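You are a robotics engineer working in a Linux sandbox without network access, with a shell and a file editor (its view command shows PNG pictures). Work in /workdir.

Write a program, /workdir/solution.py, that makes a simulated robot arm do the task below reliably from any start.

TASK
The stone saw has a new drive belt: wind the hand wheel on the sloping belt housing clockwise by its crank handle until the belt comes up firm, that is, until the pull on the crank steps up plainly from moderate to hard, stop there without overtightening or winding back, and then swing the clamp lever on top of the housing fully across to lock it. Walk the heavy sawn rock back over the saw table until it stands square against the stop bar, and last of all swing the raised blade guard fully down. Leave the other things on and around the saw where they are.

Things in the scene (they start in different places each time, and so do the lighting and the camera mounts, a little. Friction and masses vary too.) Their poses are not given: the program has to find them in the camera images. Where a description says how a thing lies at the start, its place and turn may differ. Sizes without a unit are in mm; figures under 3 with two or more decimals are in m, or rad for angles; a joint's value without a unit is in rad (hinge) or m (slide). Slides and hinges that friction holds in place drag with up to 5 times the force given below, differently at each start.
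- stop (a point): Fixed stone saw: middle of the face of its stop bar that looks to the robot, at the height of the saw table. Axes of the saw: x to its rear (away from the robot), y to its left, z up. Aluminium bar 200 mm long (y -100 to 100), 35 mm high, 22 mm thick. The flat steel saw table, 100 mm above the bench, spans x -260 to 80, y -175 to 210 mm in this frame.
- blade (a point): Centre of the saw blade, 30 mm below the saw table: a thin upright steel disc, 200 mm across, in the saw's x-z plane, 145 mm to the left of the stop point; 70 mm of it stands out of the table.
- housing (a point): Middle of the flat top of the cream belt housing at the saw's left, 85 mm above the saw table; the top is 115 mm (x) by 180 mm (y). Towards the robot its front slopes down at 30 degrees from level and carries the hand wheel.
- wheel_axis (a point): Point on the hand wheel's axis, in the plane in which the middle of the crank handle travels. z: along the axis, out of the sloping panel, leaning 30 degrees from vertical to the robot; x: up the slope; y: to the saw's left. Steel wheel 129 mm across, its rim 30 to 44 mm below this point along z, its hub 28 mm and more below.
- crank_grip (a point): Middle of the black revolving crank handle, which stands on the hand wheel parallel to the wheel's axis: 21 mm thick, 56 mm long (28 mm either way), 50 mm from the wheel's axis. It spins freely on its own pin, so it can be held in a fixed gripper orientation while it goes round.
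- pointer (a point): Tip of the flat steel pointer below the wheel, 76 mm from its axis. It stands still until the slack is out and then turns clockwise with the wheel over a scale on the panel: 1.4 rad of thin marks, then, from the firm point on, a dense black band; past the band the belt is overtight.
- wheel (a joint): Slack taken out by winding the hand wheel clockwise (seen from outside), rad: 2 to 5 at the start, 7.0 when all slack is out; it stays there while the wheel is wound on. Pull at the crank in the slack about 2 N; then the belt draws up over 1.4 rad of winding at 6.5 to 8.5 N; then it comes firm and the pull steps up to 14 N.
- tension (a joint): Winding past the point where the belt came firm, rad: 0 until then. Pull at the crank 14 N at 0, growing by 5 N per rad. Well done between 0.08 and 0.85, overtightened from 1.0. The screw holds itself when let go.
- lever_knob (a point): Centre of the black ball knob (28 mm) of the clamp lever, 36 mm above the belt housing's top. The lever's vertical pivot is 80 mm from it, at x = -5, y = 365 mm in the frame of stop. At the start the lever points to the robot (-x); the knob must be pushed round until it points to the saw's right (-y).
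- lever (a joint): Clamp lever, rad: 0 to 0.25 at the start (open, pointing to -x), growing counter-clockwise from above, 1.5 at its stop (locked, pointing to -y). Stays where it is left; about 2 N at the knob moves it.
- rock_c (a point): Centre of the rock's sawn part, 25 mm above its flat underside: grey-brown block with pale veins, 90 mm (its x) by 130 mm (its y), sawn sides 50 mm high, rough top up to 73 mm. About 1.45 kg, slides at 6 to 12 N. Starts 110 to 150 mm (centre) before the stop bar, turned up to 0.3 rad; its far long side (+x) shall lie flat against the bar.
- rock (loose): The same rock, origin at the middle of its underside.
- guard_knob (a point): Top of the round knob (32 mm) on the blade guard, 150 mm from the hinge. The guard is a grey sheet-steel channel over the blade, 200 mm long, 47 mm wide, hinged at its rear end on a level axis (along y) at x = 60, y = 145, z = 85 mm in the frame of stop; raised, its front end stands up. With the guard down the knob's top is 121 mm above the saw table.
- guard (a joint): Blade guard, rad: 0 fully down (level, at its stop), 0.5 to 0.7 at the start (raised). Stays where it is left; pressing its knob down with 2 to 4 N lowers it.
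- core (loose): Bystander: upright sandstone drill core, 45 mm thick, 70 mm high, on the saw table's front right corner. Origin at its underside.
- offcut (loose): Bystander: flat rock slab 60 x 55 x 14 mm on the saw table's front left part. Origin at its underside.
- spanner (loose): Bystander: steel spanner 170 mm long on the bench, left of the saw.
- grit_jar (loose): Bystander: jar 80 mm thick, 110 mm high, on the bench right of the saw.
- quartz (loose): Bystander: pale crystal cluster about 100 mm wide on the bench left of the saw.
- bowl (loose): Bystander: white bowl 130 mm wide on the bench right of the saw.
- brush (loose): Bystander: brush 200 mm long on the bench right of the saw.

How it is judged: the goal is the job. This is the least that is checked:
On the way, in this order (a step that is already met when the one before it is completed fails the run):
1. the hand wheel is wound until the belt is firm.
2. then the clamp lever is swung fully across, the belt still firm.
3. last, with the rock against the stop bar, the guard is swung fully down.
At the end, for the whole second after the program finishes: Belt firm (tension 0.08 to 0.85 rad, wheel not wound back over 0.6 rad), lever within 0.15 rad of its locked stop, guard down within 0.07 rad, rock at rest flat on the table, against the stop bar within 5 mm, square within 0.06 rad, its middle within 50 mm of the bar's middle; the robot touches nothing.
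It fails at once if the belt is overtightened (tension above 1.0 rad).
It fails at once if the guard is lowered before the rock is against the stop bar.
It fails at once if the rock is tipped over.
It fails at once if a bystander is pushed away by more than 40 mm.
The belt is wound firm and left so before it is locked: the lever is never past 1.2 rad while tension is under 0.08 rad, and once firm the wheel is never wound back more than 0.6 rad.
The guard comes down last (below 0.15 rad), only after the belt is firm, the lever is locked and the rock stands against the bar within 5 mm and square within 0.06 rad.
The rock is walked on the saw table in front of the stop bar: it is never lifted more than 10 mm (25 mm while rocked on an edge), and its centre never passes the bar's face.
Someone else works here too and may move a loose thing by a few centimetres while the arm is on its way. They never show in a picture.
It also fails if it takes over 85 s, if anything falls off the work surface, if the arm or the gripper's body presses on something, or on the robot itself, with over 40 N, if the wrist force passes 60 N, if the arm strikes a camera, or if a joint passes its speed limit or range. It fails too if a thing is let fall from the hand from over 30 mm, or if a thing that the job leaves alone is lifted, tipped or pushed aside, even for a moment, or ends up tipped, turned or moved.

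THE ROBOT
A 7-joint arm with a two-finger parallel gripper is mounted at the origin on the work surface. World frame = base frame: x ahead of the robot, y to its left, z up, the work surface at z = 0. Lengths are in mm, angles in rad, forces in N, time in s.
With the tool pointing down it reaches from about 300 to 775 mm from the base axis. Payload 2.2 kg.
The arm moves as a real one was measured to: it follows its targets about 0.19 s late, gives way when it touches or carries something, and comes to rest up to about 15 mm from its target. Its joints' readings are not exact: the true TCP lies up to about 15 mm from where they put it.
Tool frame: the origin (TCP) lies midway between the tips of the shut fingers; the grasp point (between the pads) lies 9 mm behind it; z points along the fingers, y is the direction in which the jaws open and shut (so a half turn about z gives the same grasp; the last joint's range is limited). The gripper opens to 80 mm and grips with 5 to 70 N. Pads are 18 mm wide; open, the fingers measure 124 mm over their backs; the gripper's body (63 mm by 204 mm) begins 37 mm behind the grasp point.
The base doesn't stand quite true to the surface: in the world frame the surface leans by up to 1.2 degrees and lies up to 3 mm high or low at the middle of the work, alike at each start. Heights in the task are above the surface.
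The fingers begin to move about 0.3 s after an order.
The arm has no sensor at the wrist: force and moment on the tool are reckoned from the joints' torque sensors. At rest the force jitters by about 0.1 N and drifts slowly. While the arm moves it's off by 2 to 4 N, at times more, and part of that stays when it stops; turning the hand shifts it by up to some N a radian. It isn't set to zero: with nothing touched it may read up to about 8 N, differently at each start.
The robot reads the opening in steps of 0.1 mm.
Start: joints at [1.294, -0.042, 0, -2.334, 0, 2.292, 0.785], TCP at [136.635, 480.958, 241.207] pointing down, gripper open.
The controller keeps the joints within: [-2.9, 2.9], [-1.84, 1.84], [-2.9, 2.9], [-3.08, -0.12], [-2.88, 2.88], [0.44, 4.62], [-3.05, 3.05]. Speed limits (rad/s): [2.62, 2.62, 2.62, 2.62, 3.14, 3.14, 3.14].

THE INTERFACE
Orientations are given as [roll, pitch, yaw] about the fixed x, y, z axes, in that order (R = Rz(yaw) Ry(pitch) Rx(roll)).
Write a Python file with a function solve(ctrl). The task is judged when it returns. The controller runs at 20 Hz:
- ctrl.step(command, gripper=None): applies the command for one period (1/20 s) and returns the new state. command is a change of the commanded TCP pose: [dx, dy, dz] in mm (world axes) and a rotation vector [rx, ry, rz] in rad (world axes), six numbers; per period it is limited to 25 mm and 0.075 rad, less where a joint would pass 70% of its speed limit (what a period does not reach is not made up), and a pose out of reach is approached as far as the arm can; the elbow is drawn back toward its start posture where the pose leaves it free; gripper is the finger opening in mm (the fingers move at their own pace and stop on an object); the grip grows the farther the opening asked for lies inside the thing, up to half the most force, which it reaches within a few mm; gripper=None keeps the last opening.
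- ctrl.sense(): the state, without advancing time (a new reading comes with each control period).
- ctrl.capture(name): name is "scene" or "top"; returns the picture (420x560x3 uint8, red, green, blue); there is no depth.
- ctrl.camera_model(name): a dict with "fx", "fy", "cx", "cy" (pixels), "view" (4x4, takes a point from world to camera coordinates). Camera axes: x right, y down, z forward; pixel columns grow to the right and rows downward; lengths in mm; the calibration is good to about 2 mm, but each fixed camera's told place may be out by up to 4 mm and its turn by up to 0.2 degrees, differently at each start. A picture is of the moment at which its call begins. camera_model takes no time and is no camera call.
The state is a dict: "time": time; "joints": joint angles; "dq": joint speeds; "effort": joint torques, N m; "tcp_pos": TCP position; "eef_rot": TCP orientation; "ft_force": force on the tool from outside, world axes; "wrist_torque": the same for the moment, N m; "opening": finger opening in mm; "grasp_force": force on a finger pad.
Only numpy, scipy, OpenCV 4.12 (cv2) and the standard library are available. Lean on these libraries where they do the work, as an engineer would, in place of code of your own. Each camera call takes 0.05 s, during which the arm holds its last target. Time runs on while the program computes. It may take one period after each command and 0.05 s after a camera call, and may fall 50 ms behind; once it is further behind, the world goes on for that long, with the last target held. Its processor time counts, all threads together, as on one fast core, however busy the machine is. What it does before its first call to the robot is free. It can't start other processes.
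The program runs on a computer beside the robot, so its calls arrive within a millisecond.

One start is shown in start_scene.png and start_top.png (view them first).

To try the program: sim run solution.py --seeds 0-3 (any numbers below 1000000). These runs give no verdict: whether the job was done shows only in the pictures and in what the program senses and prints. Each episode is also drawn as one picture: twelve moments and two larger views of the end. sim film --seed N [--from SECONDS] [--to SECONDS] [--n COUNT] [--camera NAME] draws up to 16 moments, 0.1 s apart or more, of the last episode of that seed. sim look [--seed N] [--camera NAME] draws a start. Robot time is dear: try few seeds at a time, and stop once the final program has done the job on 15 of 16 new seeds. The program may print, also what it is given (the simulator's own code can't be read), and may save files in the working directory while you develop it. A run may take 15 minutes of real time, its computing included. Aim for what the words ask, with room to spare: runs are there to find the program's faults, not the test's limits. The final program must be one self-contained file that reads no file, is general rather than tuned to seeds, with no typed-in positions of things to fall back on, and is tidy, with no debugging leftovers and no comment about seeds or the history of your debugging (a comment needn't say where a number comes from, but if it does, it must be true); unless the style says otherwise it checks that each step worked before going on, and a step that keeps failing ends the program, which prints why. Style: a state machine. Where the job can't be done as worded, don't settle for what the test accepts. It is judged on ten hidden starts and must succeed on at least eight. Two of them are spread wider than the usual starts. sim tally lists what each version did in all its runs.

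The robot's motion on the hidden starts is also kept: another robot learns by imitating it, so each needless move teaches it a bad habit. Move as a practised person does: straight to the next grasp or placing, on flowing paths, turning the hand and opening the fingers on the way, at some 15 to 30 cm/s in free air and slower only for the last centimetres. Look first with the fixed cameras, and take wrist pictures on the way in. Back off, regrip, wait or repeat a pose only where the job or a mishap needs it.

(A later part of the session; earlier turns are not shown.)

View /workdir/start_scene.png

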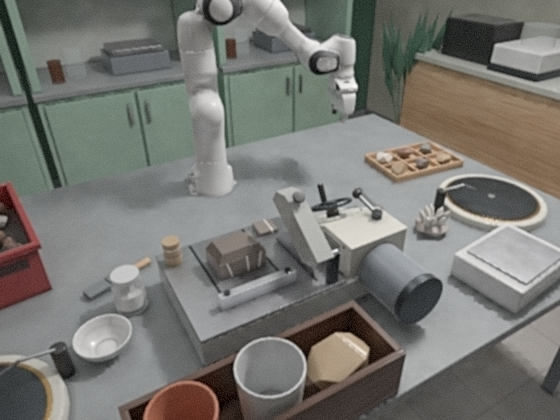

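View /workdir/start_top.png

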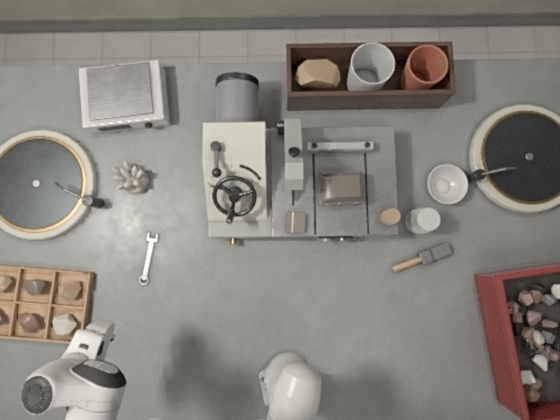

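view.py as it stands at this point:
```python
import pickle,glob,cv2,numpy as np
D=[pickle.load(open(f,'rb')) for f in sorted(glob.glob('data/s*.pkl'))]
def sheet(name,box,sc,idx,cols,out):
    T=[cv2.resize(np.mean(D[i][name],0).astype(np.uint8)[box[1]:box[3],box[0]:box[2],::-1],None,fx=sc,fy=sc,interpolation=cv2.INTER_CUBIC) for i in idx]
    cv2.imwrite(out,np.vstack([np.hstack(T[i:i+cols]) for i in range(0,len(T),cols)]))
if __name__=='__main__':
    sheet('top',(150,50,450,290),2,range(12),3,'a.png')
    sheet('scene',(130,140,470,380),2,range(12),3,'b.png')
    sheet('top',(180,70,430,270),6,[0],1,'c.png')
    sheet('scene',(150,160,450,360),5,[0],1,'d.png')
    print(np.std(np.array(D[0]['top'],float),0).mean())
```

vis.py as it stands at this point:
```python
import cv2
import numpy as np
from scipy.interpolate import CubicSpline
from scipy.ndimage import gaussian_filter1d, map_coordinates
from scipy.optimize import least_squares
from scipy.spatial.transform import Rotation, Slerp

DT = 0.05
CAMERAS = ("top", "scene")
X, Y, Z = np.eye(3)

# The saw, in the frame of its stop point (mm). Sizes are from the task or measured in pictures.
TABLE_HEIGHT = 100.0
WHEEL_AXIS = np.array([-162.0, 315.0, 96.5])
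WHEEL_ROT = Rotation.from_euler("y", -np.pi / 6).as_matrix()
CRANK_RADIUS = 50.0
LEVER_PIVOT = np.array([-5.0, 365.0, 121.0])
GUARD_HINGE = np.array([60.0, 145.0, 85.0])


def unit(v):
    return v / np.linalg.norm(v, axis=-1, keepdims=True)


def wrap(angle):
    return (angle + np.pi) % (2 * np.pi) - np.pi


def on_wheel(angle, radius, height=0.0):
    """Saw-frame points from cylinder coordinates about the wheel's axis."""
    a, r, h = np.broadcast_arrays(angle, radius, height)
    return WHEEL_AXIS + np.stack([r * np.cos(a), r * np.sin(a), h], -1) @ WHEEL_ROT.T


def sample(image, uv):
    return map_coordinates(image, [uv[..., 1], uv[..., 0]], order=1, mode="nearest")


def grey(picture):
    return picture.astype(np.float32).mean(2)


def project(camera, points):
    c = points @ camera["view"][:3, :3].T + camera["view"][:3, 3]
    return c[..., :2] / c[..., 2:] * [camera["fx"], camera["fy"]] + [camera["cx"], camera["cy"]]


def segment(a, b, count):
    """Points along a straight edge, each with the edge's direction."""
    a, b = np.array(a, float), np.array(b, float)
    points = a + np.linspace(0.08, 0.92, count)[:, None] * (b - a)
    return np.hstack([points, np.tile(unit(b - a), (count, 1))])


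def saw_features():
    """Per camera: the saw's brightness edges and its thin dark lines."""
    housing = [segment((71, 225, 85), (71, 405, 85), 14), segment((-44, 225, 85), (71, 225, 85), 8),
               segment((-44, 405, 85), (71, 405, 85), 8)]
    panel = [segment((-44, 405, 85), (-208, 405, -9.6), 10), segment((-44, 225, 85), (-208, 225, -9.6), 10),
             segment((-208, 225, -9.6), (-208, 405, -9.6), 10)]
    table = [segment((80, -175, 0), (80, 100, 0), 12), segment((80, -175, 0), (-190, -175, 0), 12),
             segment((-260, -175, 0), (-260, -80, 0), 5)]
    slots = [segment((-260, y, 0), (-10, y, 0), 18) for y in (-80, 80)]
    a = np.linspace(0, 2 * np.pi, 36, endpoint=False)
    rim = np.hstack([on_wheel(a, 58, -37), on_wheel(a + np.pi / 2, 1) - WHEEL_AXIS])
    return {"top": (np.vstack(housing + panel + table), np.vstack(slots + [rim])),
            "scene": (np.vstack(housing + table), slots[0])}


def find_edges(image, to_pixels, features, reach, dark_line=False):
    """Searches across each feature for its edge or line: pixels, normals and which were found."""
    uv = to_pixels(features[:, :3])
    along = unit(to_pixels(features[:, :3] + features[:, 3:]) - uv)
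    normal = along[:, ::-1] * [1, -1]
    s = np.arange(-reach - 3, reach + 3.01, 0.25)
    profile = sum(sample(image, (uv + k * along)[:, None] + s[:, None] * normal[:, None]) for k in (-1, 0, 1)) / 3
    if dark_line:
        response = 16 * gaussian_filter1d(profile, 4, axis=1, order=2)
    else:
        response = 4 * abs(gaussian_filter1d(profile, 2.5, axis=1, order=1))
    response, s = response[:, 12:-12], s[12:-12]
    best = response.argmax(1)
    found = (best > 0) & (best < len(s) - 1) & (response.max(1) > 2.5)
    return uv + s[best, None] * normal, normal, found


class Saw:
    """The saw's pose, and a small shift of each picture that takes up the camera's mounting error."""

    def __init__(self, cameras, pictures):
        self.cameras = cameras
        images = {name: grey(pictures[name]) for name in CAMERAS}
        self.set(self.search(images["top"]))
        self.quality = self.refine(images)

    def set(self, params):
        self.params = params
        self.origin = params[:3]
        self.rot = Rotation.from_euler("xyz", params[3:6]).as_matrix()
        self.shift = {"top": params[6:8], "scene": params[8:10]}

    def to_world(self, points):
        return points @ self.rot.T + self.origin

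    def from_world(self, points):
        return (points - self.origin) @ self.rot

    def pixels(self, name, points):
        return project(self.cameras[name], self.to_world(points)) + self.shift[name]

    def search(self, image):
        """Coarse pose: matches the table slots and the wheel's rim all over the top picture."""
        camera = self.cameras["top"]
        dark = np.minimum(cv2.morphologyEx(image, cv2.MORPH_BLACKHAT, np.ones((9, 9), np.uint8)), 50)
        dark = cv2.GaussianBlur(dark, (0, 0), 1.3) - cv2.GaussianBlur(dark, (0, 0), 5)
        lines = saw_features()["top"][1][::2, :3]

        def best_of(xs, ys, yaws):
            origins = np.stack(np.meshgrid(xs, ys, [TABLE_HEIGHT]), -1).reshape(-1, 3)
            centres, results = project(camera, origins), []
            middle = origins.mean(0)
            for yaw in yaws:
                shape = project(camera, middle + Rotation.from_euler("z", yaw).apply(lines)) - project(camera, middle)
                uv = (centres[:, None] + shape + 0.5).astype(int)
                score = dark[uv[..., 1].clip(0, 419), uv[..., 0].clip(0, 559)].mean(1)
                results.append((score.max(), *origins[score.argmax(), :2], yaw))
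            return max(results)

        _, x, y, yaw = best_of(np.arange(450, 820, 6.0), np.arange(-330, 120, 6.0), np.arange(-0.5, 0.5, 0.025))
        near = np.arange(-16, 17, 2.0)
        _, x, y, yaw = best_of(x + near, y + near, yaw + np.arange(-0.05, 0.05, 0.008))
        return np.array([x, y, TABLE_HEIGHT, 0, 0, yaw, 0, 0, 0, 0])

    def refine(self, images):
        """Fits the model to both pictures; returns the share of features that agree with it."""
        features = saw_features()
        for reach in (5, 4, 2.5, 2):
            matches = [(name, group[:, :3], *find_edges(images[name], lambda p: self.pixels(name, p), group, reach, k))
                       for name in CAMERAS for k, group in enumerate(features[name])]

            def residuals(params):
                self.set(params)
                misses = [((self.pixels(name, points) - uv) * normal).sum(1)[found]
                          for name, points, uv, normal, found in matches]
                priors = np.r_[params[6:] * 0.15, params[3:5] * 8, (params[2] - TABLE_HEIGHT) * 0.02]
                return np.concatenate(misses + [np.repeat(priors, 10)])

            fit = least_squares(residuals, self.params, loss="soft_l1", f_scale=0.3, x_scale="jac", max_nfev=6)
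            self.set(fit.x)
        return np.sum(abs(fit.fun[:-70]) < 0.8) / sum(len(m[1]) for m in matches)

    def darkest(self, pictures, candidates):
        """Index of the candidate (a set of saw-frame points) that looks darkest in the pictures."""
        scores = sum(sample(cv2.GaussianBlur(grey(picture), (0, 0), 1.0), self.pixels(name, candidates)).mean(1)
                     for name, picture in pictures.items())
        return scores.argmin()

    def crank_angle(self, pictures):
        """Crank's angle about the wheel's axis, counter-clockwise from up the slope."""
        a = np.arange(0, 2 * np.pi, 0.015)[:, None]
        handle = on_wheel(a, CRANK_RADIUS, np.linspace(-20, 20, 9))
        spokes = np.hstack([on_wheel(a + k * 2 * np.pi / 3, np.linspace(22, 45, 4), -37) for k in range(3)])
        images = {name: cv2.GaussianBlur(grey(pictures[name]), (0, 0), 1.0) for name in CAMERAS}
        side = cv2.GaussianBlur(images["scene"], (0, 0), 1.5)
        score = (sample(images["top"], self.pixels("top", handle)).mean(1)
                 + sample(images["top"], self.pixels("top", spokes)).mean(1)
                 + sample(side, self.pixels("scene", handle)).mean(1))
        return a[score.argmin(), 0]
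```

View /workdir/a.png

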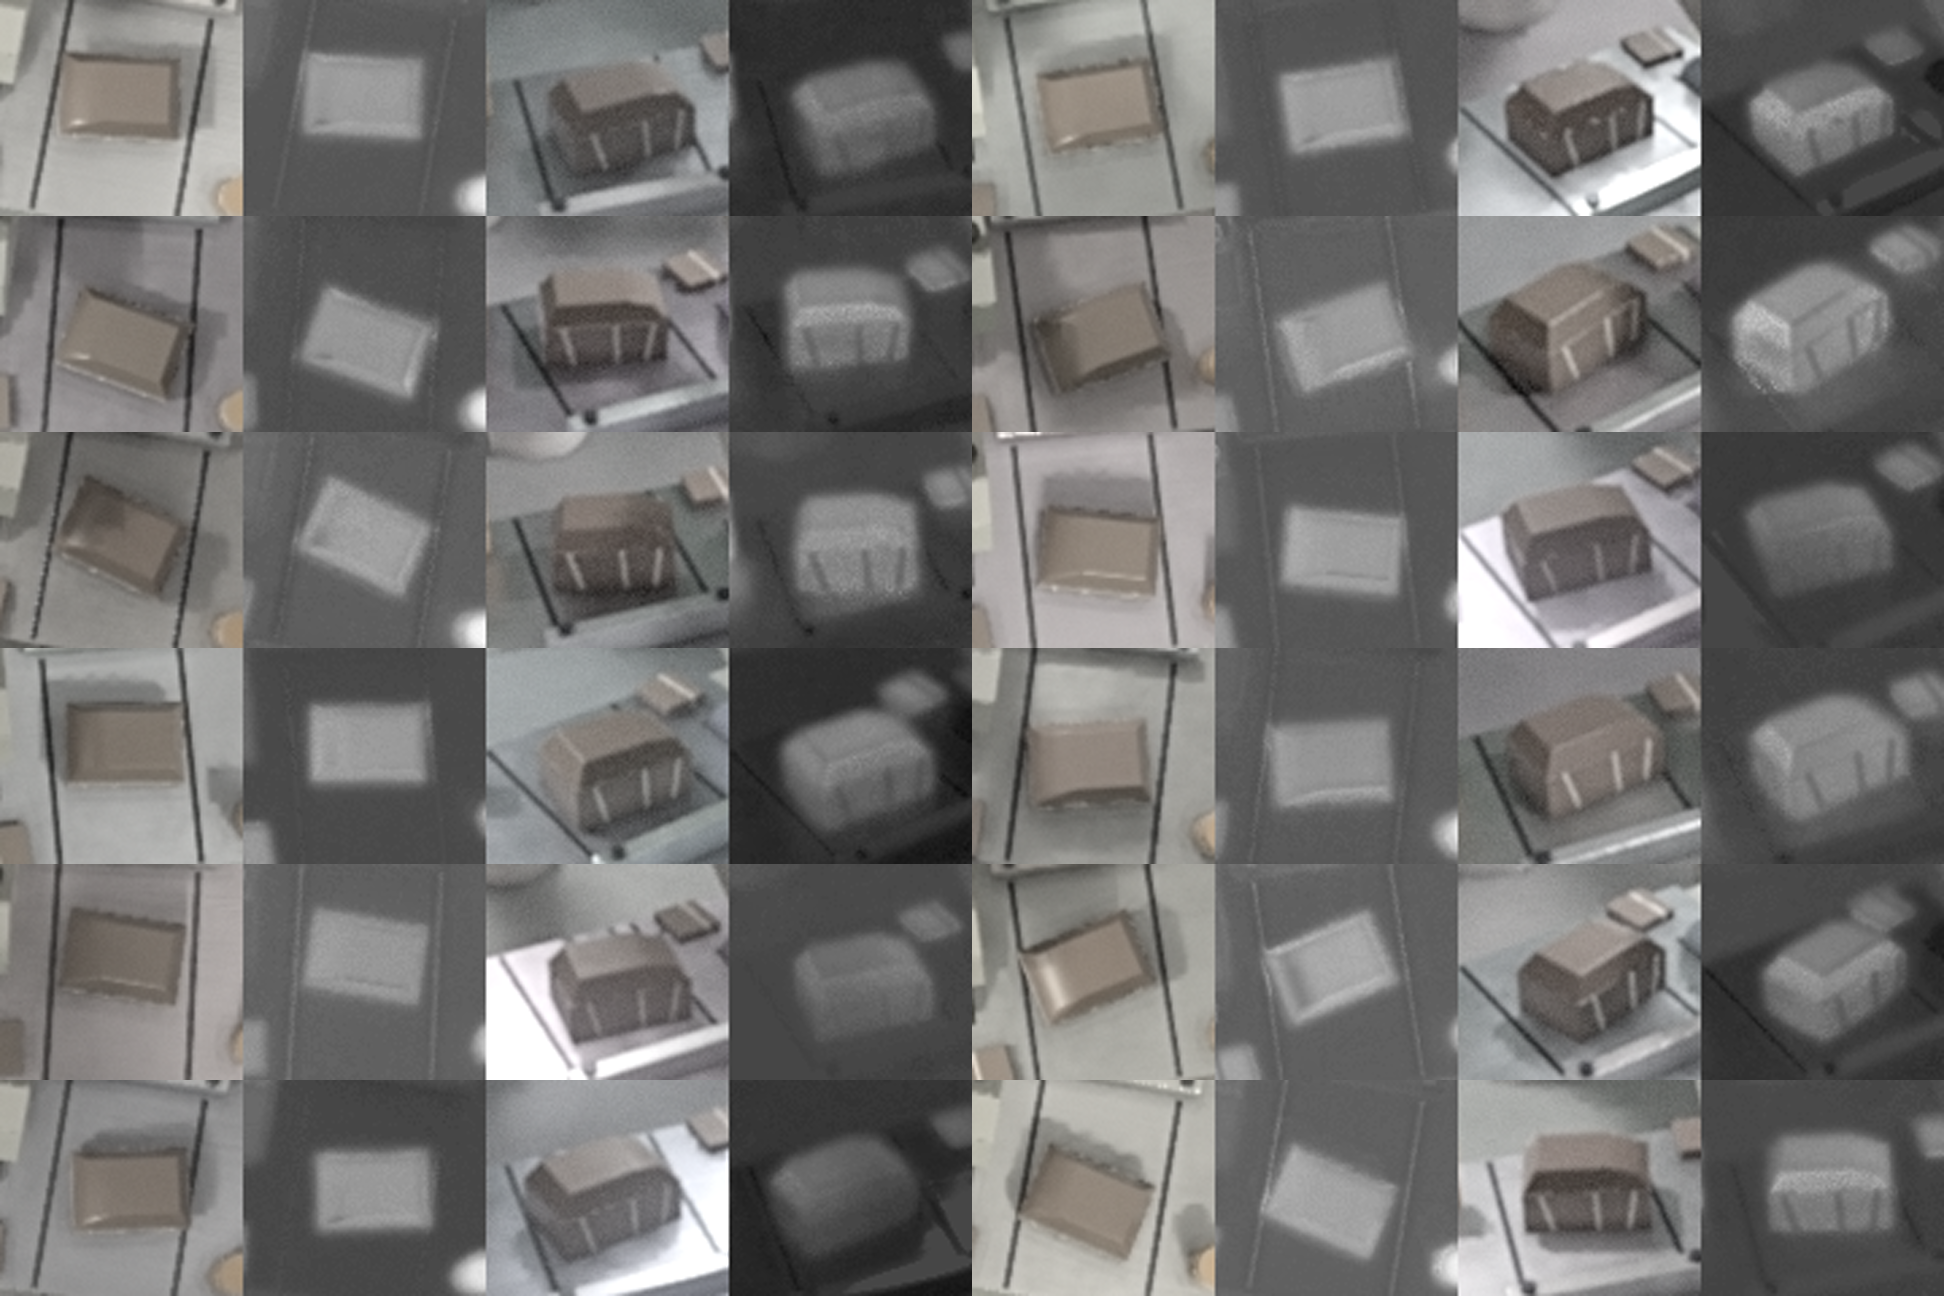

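```bash
cd /workdir; cat > vis2.py <<'E'


def on_lever(angle):
    """Centre of the lever's knob."""
    angle = np.asarray(angle, float)
    return LEVER_PIVOT - LEVER_RADIUS * np.stack([np.cos(angle), np.sin(angle), 0 * angle], -1)


def on_guard(angle, sunk=0.0):
    """Top of the guard's knob, or a point that far below it."""
    c, s, rise = np.cos(angle), np.sin(angle), 36.0 - sunk
    return GUARD_HINGE + np.stack([-145.6 * c + rise * s, 0 * c, 145.6 * s + rise * c], -1)


def knob_angle(saw, pictures, angles, centres):
    """The angle at which a dark round knob stands out best in the pictures."""
    score = 0
    for name, picture in pictures.items():
        image = np.log(grey(picture) + 20)
        spots = cv2.GaussianBlur(image, (0, 0), 6) - cv2.GaussianBlur(image, (0, 0), 2.8)
        score = score + sample(spots, saw.pixels(name, centres))
    return angles[score.argmax()]


def lever_angle(saw, pictures):
    angles = np.arange(-0.1, 1.65, 0.01)
    return knob_angle(saw, pictures, angles, on_lever(angles))


def guard_angle(saw, pictures):
    angles = np.arange(-0.1, 0.9, 0.01)
    return knob_angle(saw, pictures, angles, on_guard(angles, sunk=4))


def on_rock(pose, points):
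    c, s = np.cos(pose[2]), np.sin(pose[2])
    return points @ np.array([[c, s, 0], [-s, c, 0], [0, 0, 1]]) + [pose[0], pose[1], 0]


def rock_outline(saw, name, pose):
    """Features, in the rock's frame, along its outline as one camera sees it."""
    corners = np.array([(i * x, j * y, z) for x, y, z in ((45, 65, 0), (45, 65, 50), (32, 50, 68))
                        for i in (-1, 1) for j in (-1, 1)], float)
    uv = saw.pixels(name, on_rock(pose, corners))
    hull = cv2.convexHull(uv.astype(np.float32), returnPoints=False).ravel()
    return np.vstack([segment(corners[a], corners[b], int(np.linalg.norm(uv[a] - uv[b]) / 2.5) + 1)
                      for a, b in zip(hull, np.roll(hull, -1))])


def find_rock(saw, pictures):
    """The rock's x, y and turn in the saw's frame, or None. It is told from the steel by its warm colour."""
    warmth = {}
    for name, picture in pictures.items():
        red, blue = picture[..., 0].astype(np.float32), picture[..., 2].astype(np.float32)
        warmth[name] = cv2.GaussianBlur(600 * (red - blue) / (red + blue + 20), (0, 0), 0.8)

    spots = np.stack(np.meshgrid(np.arange(-210, -30, 6.0), np.arange(-84, 85, 6.0), [0]), -1).reshape(-1, 3)
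    results = []
    for turn in np.arange(-0.6, 0.61, 0.1):
        pose, score = np.array([-120, 0, turn]), 0
        for name, image in warmth.items():
            edge = saw.pixels(name, on_rock(pose, rock_outline(saw, name, pose)[::2, :3]))
            spread = edge - saw.pixels(name, np.array([-120, 0, 30]))
            centres = saw.pixels(name, spots + 30 * Z)[:, None]
            inner, outer = (np.rint(centres + spread + k * unit(spread)).astype(int) for k in (-3, 3))
            step = image[inner[..., 1], inner[..., 0]] - image[outer[..., 1], outer[..., 0]]
            score = score + step.clip(-25, 25).mean(1)
        results.append((score.max(), *spots[score.argmax(), :2], turn))
    pose = np.array(max(results)[1:])

    for reach in (4, 2.5, 2):
        matches = []
        for name, image in warmth.items():
            outline = rock_outline(saw, name, pose)
            outline = outline[outline[:, 2] <= 50.1]
            edges = find_edges(image, lambda p: saw.pixels(name, on_rock(pose, p)), outline, reach)
            matches.append((name, outline[:, :3], *edges))

        def residuals(guess):
            return np.concatenate([((saw.pixels(name, on_rock(guess, points)) - uv) * normal).sum(1) * found
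                                   for name, points, uv, normal, found in matches])

        fit = least_squares(residuals, pose, loss="cauchy", f_scale=0.6, x_scale=[1, 1, 0.02], max_nfev=5)
        pose = fit.x
    agreeing = (abs(fit.fun) < 1.2) & np.concatenate([m[4] for m in matches])
    return pose if agreeing.mean() > 0.35 else None
E
sed -i 's/^GUARD_HINGE/LEVER_RADIUS = 80.0\nGUARD_HINGE/' vis.py; cat vis.py vis2.py > visall.py
cat > t3.py <<'E'
from visall import *
from view import D
import pickle,time,glob
np.set_printoptions(suppress=True,precision=2,linewidth=150)
def mk(c,p):
    s=Saw.__new__(Saw);s.cameras=c;s.set(p);return s
for d,p in zip(D,pickle.load(open('saws.pk','rb'))):
    s=mk({n:d[n+'_cam'] for n in CAMERAS},p);P={n:d[n][0] for n in CAMERAS};t=time.time();r=find_rock(s,P);t=time.time()-t
    g=np.stack(np.meshgrid(np.arange(-280,-170,2.),np.arange(-200,-90,2.),[70]),-1).reshape(-1,3);im=P['top'].astype(float);w=sample((im[...,0]-im[...,2])/im.mean(2),s.pixels('top',g))
    print(r,find_rock(s,{'top':P['top']})-r,find_rock(s,{'scene':P['scene']})-r,round(t,3),'core',g[w>.3].mean(0)[:2],np.array([f(s,q) for f in(lever_angle,guard_angle) for q in(P,{'top':P['top']},{'scene':P['scene']})]))
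rows=[];pads=[]
for f in sorted(glob.glob('data/e1_*')):
    d=pickle.load(open(f,'rb'));s=mk(d['cams'],d['params']);print([find_rock(s,{n:p[n] for n in CAMERAS}) for p in d['pics']])
for f in sorted(glob.glob('data/e2_*')):
    d=pickle.load(open(f,'rb'));s=mk(d['cams'],d['params']);P=d['pics'];w=[p for p in P if p['tag']=='w'];row=[]
    for p in (P[0],w[-2],P[-3]):
        a,r=np.meshgrid(np.arange(1.6,-1.6,-.005),np.arange(100,20,-.4));u=s.pixels('top',on_wheel(a,r,-64)).astype(np.float32);im=cv2.remap(p['top'][...,::-1].copy(),u[...,0],u[...,1],cv2.INTER_CUBIC)
        for k in range(0,640,40):im[:8,k]=(0,0,255)
        im[60,::4]=(0,0,255);im[100,::4]=(0,0,255);row.append(im)
        q=(s.from_world(p['st']['tcp_pos'])-WHEEL_AXIS)@WHEEL_ROT;print(np.arctan2(q[1]-d['cc'][1],q[0]-d['cc'][0]).round(2),end=' ')
    rows.append(np.hstack(row));print();row=[]
    for p in P[1:4]:
        R=Rotation.from_euler('xyz',p['st']['eef_rot']).as_matrix();t=p['st']['tcp_pos'];w=p['st']['opening']/2
        u=s.pixels('scene',s.from_world(t+np.array([[0,w,-9],[0,-w,-9]])@R.T));o=(u.mean(0)-[32,25]).astype(int);im=cv2.resize(p['scene'][o[1]:o[1]+50,o[0]:o[0]+64,::-1],None,fx=5,fy=5,interpolation=cv2.INTER_CUBIC)
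        for q in u:cv2.circle(im,tuple(((q-o+.5)*5).astype(int)),2,(0,0,255),-1)
        row.append(im)
    pads.append(np.hstack(row))
cv2.imwrite('a.png',np.vstack(rows+[np.hstack(pads[:2]),np.hstack(pads[2:])]))
E
OMP_NUM_THREADS=1 python3 t3.py
```

View /workdir/a.png

```text
[-119.79   10.08    0.14] [7.14 1.53 0.01] [ 0.3  -4.99 -0.06] 0.176 core [nan nan] [0.23 0.23 0.24 0.58 0.58 0.58]
[-129.69   -7.72   -0.02] [4.51 0.27 0.02] [-3.67  7.63  0.01] 0.14 core [nan nan] [0.07 0.04 0.07 0.47 0.47 0.46]
[-150.13   -1.17   -0.29] [ 7.19 -2.31  0.01] [ 0.16  0.7  -0.05] 0.149 core [nan nan] [0.12 0.11 0.13 0.57 0.57 0.55]
[-141.75  -10.15    0.2 ] [-0.95 -1.17  0.02] [-0.78  3.36 -0.02] 0.114 core [-190.48 -136.14] [0.19 0.19 0.2  0.54 0.58 0.89]
[-124.69    4.78   -0.29] [-1.11  0.44  0.01] [ 1.51 -0.69  0.04] 0.1 core [-208.89 -139.78] [0.28 0.25 0.33 0.6  0.61 0.56]
[-145.82   -2.24   -0.19] [ 0.68  0.19 -0.01] [-1.87  0.16  0.  ] 0.109 core [-208. -140.] [0.19 0.19 0.23 0.53 0.53 0.55]
[-116.98   -4.15   -0.11] [ 2.79  0.89 -0.08] [ 1.37  0.42 -0.03] 0.115 core [-212. -141.] [0.06 0.05 0.07 0.59 0.59 0.86]
[-138.11    7.62    0.22] [ 0.2   2.16 -0.03] [-0.38 -0.53  0.  ] 0.11 core [-194.67 -135.33] [0.3  0.26 0.47 0.59 0.6  0.52]
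[-107.8     1.71   -0.1 ] [ 1.23  1.03 -0.01] [-9.87  4.76 -0.13] 0.112 core [nan nan] [0.02 0.02 0.02 0.51 0.51 0.54]
[-121.83   10.84    0.27] [0.96 0.08 0.  ] [-3.91 -1.69  0.05] 0.108 core [-213.52 -140.55] [0.11 0.11 0.12 0.62 0.63 0.59]
[-132.42  -10.09    0.08] [7.8  0.01 0.12] [-0.27 -0.28 -0.03] 0.11 core [nan nan] [0.04 0.05 0.04 0.62 0.62 0.64]
[-146.34    9.81   -0.24] [-0.85  0.5   0.02] [ 1.04 -0.66 -0.01] 0.14 core [-229.79 -170.64] [0.14 0.14 0.6  0.57 0.57 0.63]
[array([-129.47,   -7.66,   -0.01]), array([-129.22,   -3.31,   -0.01]), array([-129.87,   -5.2 ,   -0.02]), array([-128.91,   -7.51,   -0.01]), array([-130.38,   -7.3 ,   -0.02])]
[array([-120.11,    3.65,   -0.27]), array([-120.65,    3.61,   -0.27]), array([-120.72,    3.68,   -0.28]), array([-120.63,    4.08,   -0.26]), array([-125.75,    4.88,   -0.27])]
[array([-120.06,    9.87,    0.15]), array([-120.27,   10.06,    0.15]), array([-119.45,   10.34,    0.17]), array([-119.81,    8.95,    0.15]), array([-120.05,    9.6 ,    0.14])]
2.12 -2.17 -2.78 
2.61 -2.22 -2.96 
2.65 -2.23 -2.98 
2.1 -2.18 -2.76 
/workdir/t3.py:9: RuntimeWarning: invalid value encountered in divide
  g=np.stack(np.meshgrid(np.arange(-280,-170,2.),np.arange(-200,-90,2.),[70]),-1).reshape(-1,3);im=P['top'].astype(float);w=sample((im[...,0]-im[...,2])/im.mean(2),s.pixels('top',g))
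/workdir/t3.py:10: RuntimeWarning: Mean of empty slice.
  print(r,find_rock(s,{'top':P['top']})-r,find_rock(s,{'scene':P['scene']})-r,round(t,3),'core',g[w>.3].mean(0)[:2],np.array([f(s,q) for f in(lever_angle,guard_angle) for q in(P,{'top':P['top']},{'scene':P['scene']})]))
numpy/_core/_methods.py:136: RuntimeWarning: invalid value encountered in divide
  ret = um.true_divide(
```

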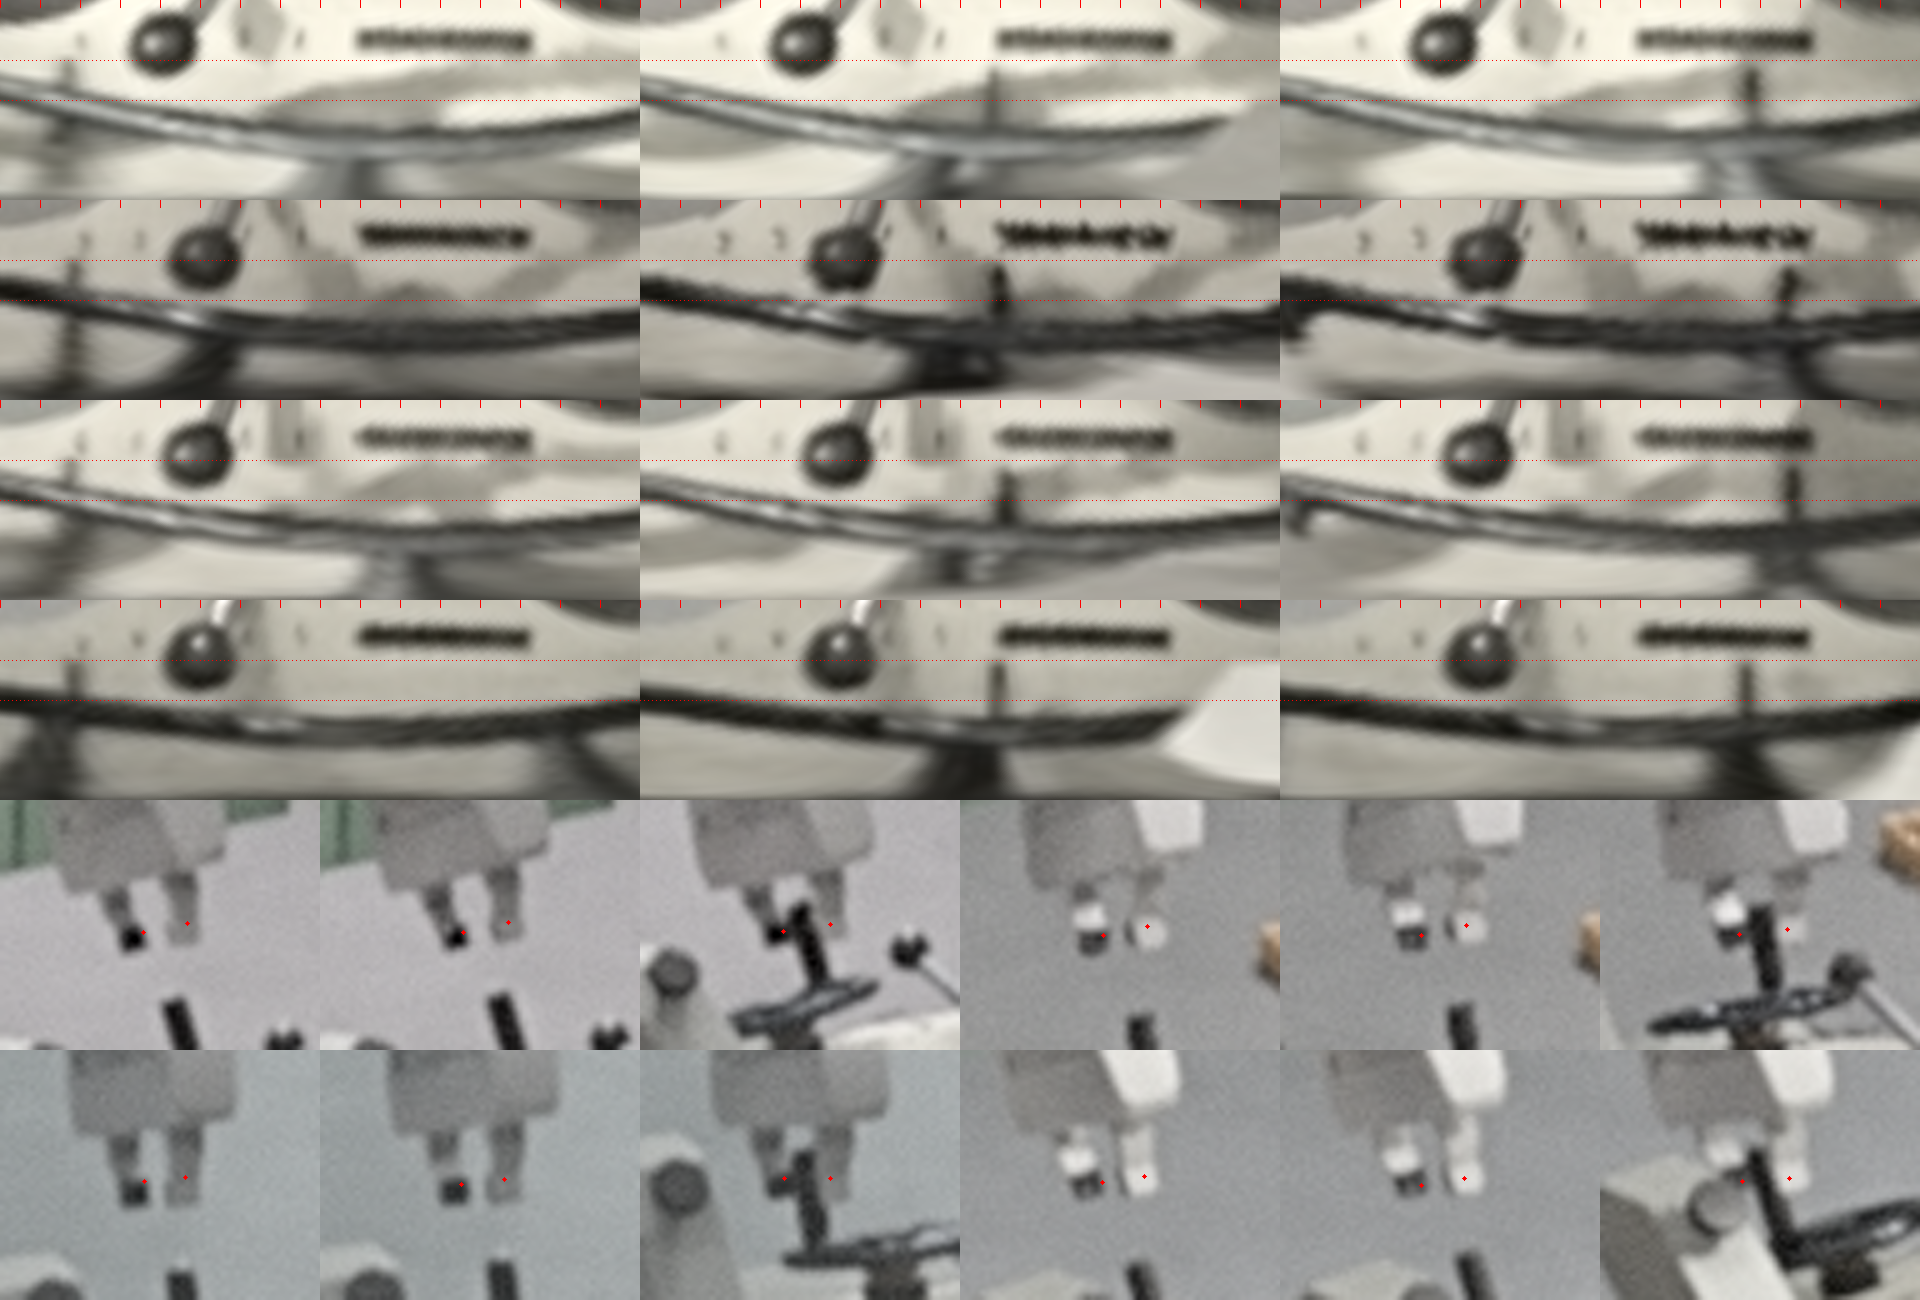

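```bash
cd /workdir; python3 - <<'E'
s=open('vis2.py').read()
s=s.replace('''    for reach in (4, 2.5, 2):
        matches = []''','''    for name, image in warmth.items():
        outline = rock_outline(saw, name, pose)[:, :3] - 25 * Z
        inside, outside = (np.median(sample(image, saw.pixels(name, on_rock(pose, k * outline + 25 * Z))))
                           for k in (0.6, 1.4))
        warmth[name] = 50 * ((image - outside) / max(inside - outside, 10)).clip(0.15, 0.85)

    for reach in (5, 4, 2.5):
        matches = []''').replace('loss="cauchy", f_scale=0.6, x_scale=[1, 1, 0.02], max_nfev=5','loss="soft_l1", f_scale=0.4, x_scale=[10, 10, 0.2], max_nfev=5')
s=s.replace("np.arange(-0.6, 0.61, 0.1)","np.arange(-0.6, 0.61, 0.15)")
open('vis2.py','w').write(s)
E
cat vis.py vis2.py > visall.py
cat > t4.py <<'E'
from visall import *
from view import D
import pickle,time,glob
np.set_printoptions(suppress=True,precision=2,linewidth=150)
def mk(c,p):
    s=Saw.__new__(Saw);s.cameras=c;s.set(p);return s
T=[]
def show(s,P):
    t=time.time();r=find_rock(s,P);t=time.time()-t
    print(r,*[None if (q:=find_rock(s,{n:P[n]})) is None else q-r for n in CAMERAS],round(t,3))
    for n in CAMERAS:
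        x,y=o=(s.pixels(n,np.array([-130,0,30.]))-[40,35]).astype(int);im=cv2.resize(P[n][y:y+70,x:x+80,::-1],None,fx=4,fy=4,interpolation=cv2.INTER_CUBIC)
        for q in s.pixels(n,on_rock(r,rock_outline(s,n,r)[:,:3])):cv2.circle(im,tuple(((q-o+.5)*4).astype(int)),1,(0,0,255),-1)
        T.append(im)
for d,p in zip(D,pickle.load(open('saws.pk','rb'))):
    show(mk({n:d[n+'_cam'] for n in CAMERAS},p),{n:d[n][0] for n in CAMERAS})
for f in sorted(glob.glob('data/e1_*')):
    d=pickle.load(open(f,'rb'));show(mk(d['cams'],d['params']),{n:d['pics'][-1][n] for n in CAMERAS})
cv2.imwrite('a.png',np.vstack([np.hstack(T[i:i+6]) for i in range(0,30,6)]))
E
OMP_NUM_THREADS=1 python3 t4.py
```

View /workdir/a.png

```text
[-118.12   10.17    0.15] [2.15 0.66 0.02] [-1.52 -3.85 -0.08] 0.094
[-128.48   -2.38    0.01] [ 1.72 -2.92  0.  ] [-5.24  2.17 -0.01] 0.085
[-148.69   -1.91   -0.3 ] [ 1.66 -0.82  0.03] [-1.41  0.84 -0.04] 0.086
[-142.5    -8.86    0.2 ] [-0.29 -1.16  0.01] [ 0.36  1.07 -0.02] 0.095
[-123.49    4.39   -0.28] [0.14 0.33 0.03] [ 0.79 -0.5   0.02] 0.085
[-145.21   -0.49   -0.23] [ 4.01 -0.83  0.02] [-3.04  3.21 -0.05] 0.091
[-116.19   -3.04   -0.14] [ 4.01 -0.36 -0.01] [-0.1   0.14  0.  ] 0.088
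[-137.03    7.85    0.22] [ 1.17  1.23 -0.  ] [-1.36 -0.62 -0.  ] 0.095
[-111.88    3.66   -0.12] [ 2.27 -0.35  0.03] [-3.84  1.94 -0.07] 0.096
[-121.45    9.99    0.27] [ 0.93 -0.39 -0.01] [-4.4  -0.56  0.07] 0.103
[-131.92   -6.95    0.17] [3.37 0.02 0.07] [-8.35 -1.97  0.07] 0.094
[-144.82   10.09   -0.25] [ 1.24 -0.7   0.02] [-0.45  0.88  0.07] 0.091
[-128.64   -2.98   -0.01] [ 2.3  -2.73  0.02] [-6.39  3.99  0.01] 0.146
[-124.2     4.8    -0.27] [-0.94  0.19 -0.01] [ 1.61 -0.64  0.01] 0.082
[-119.28    9.32    0.12] [6.64 1.13 0.11] [-1.91 -2.85 -0.02] 0.14
```

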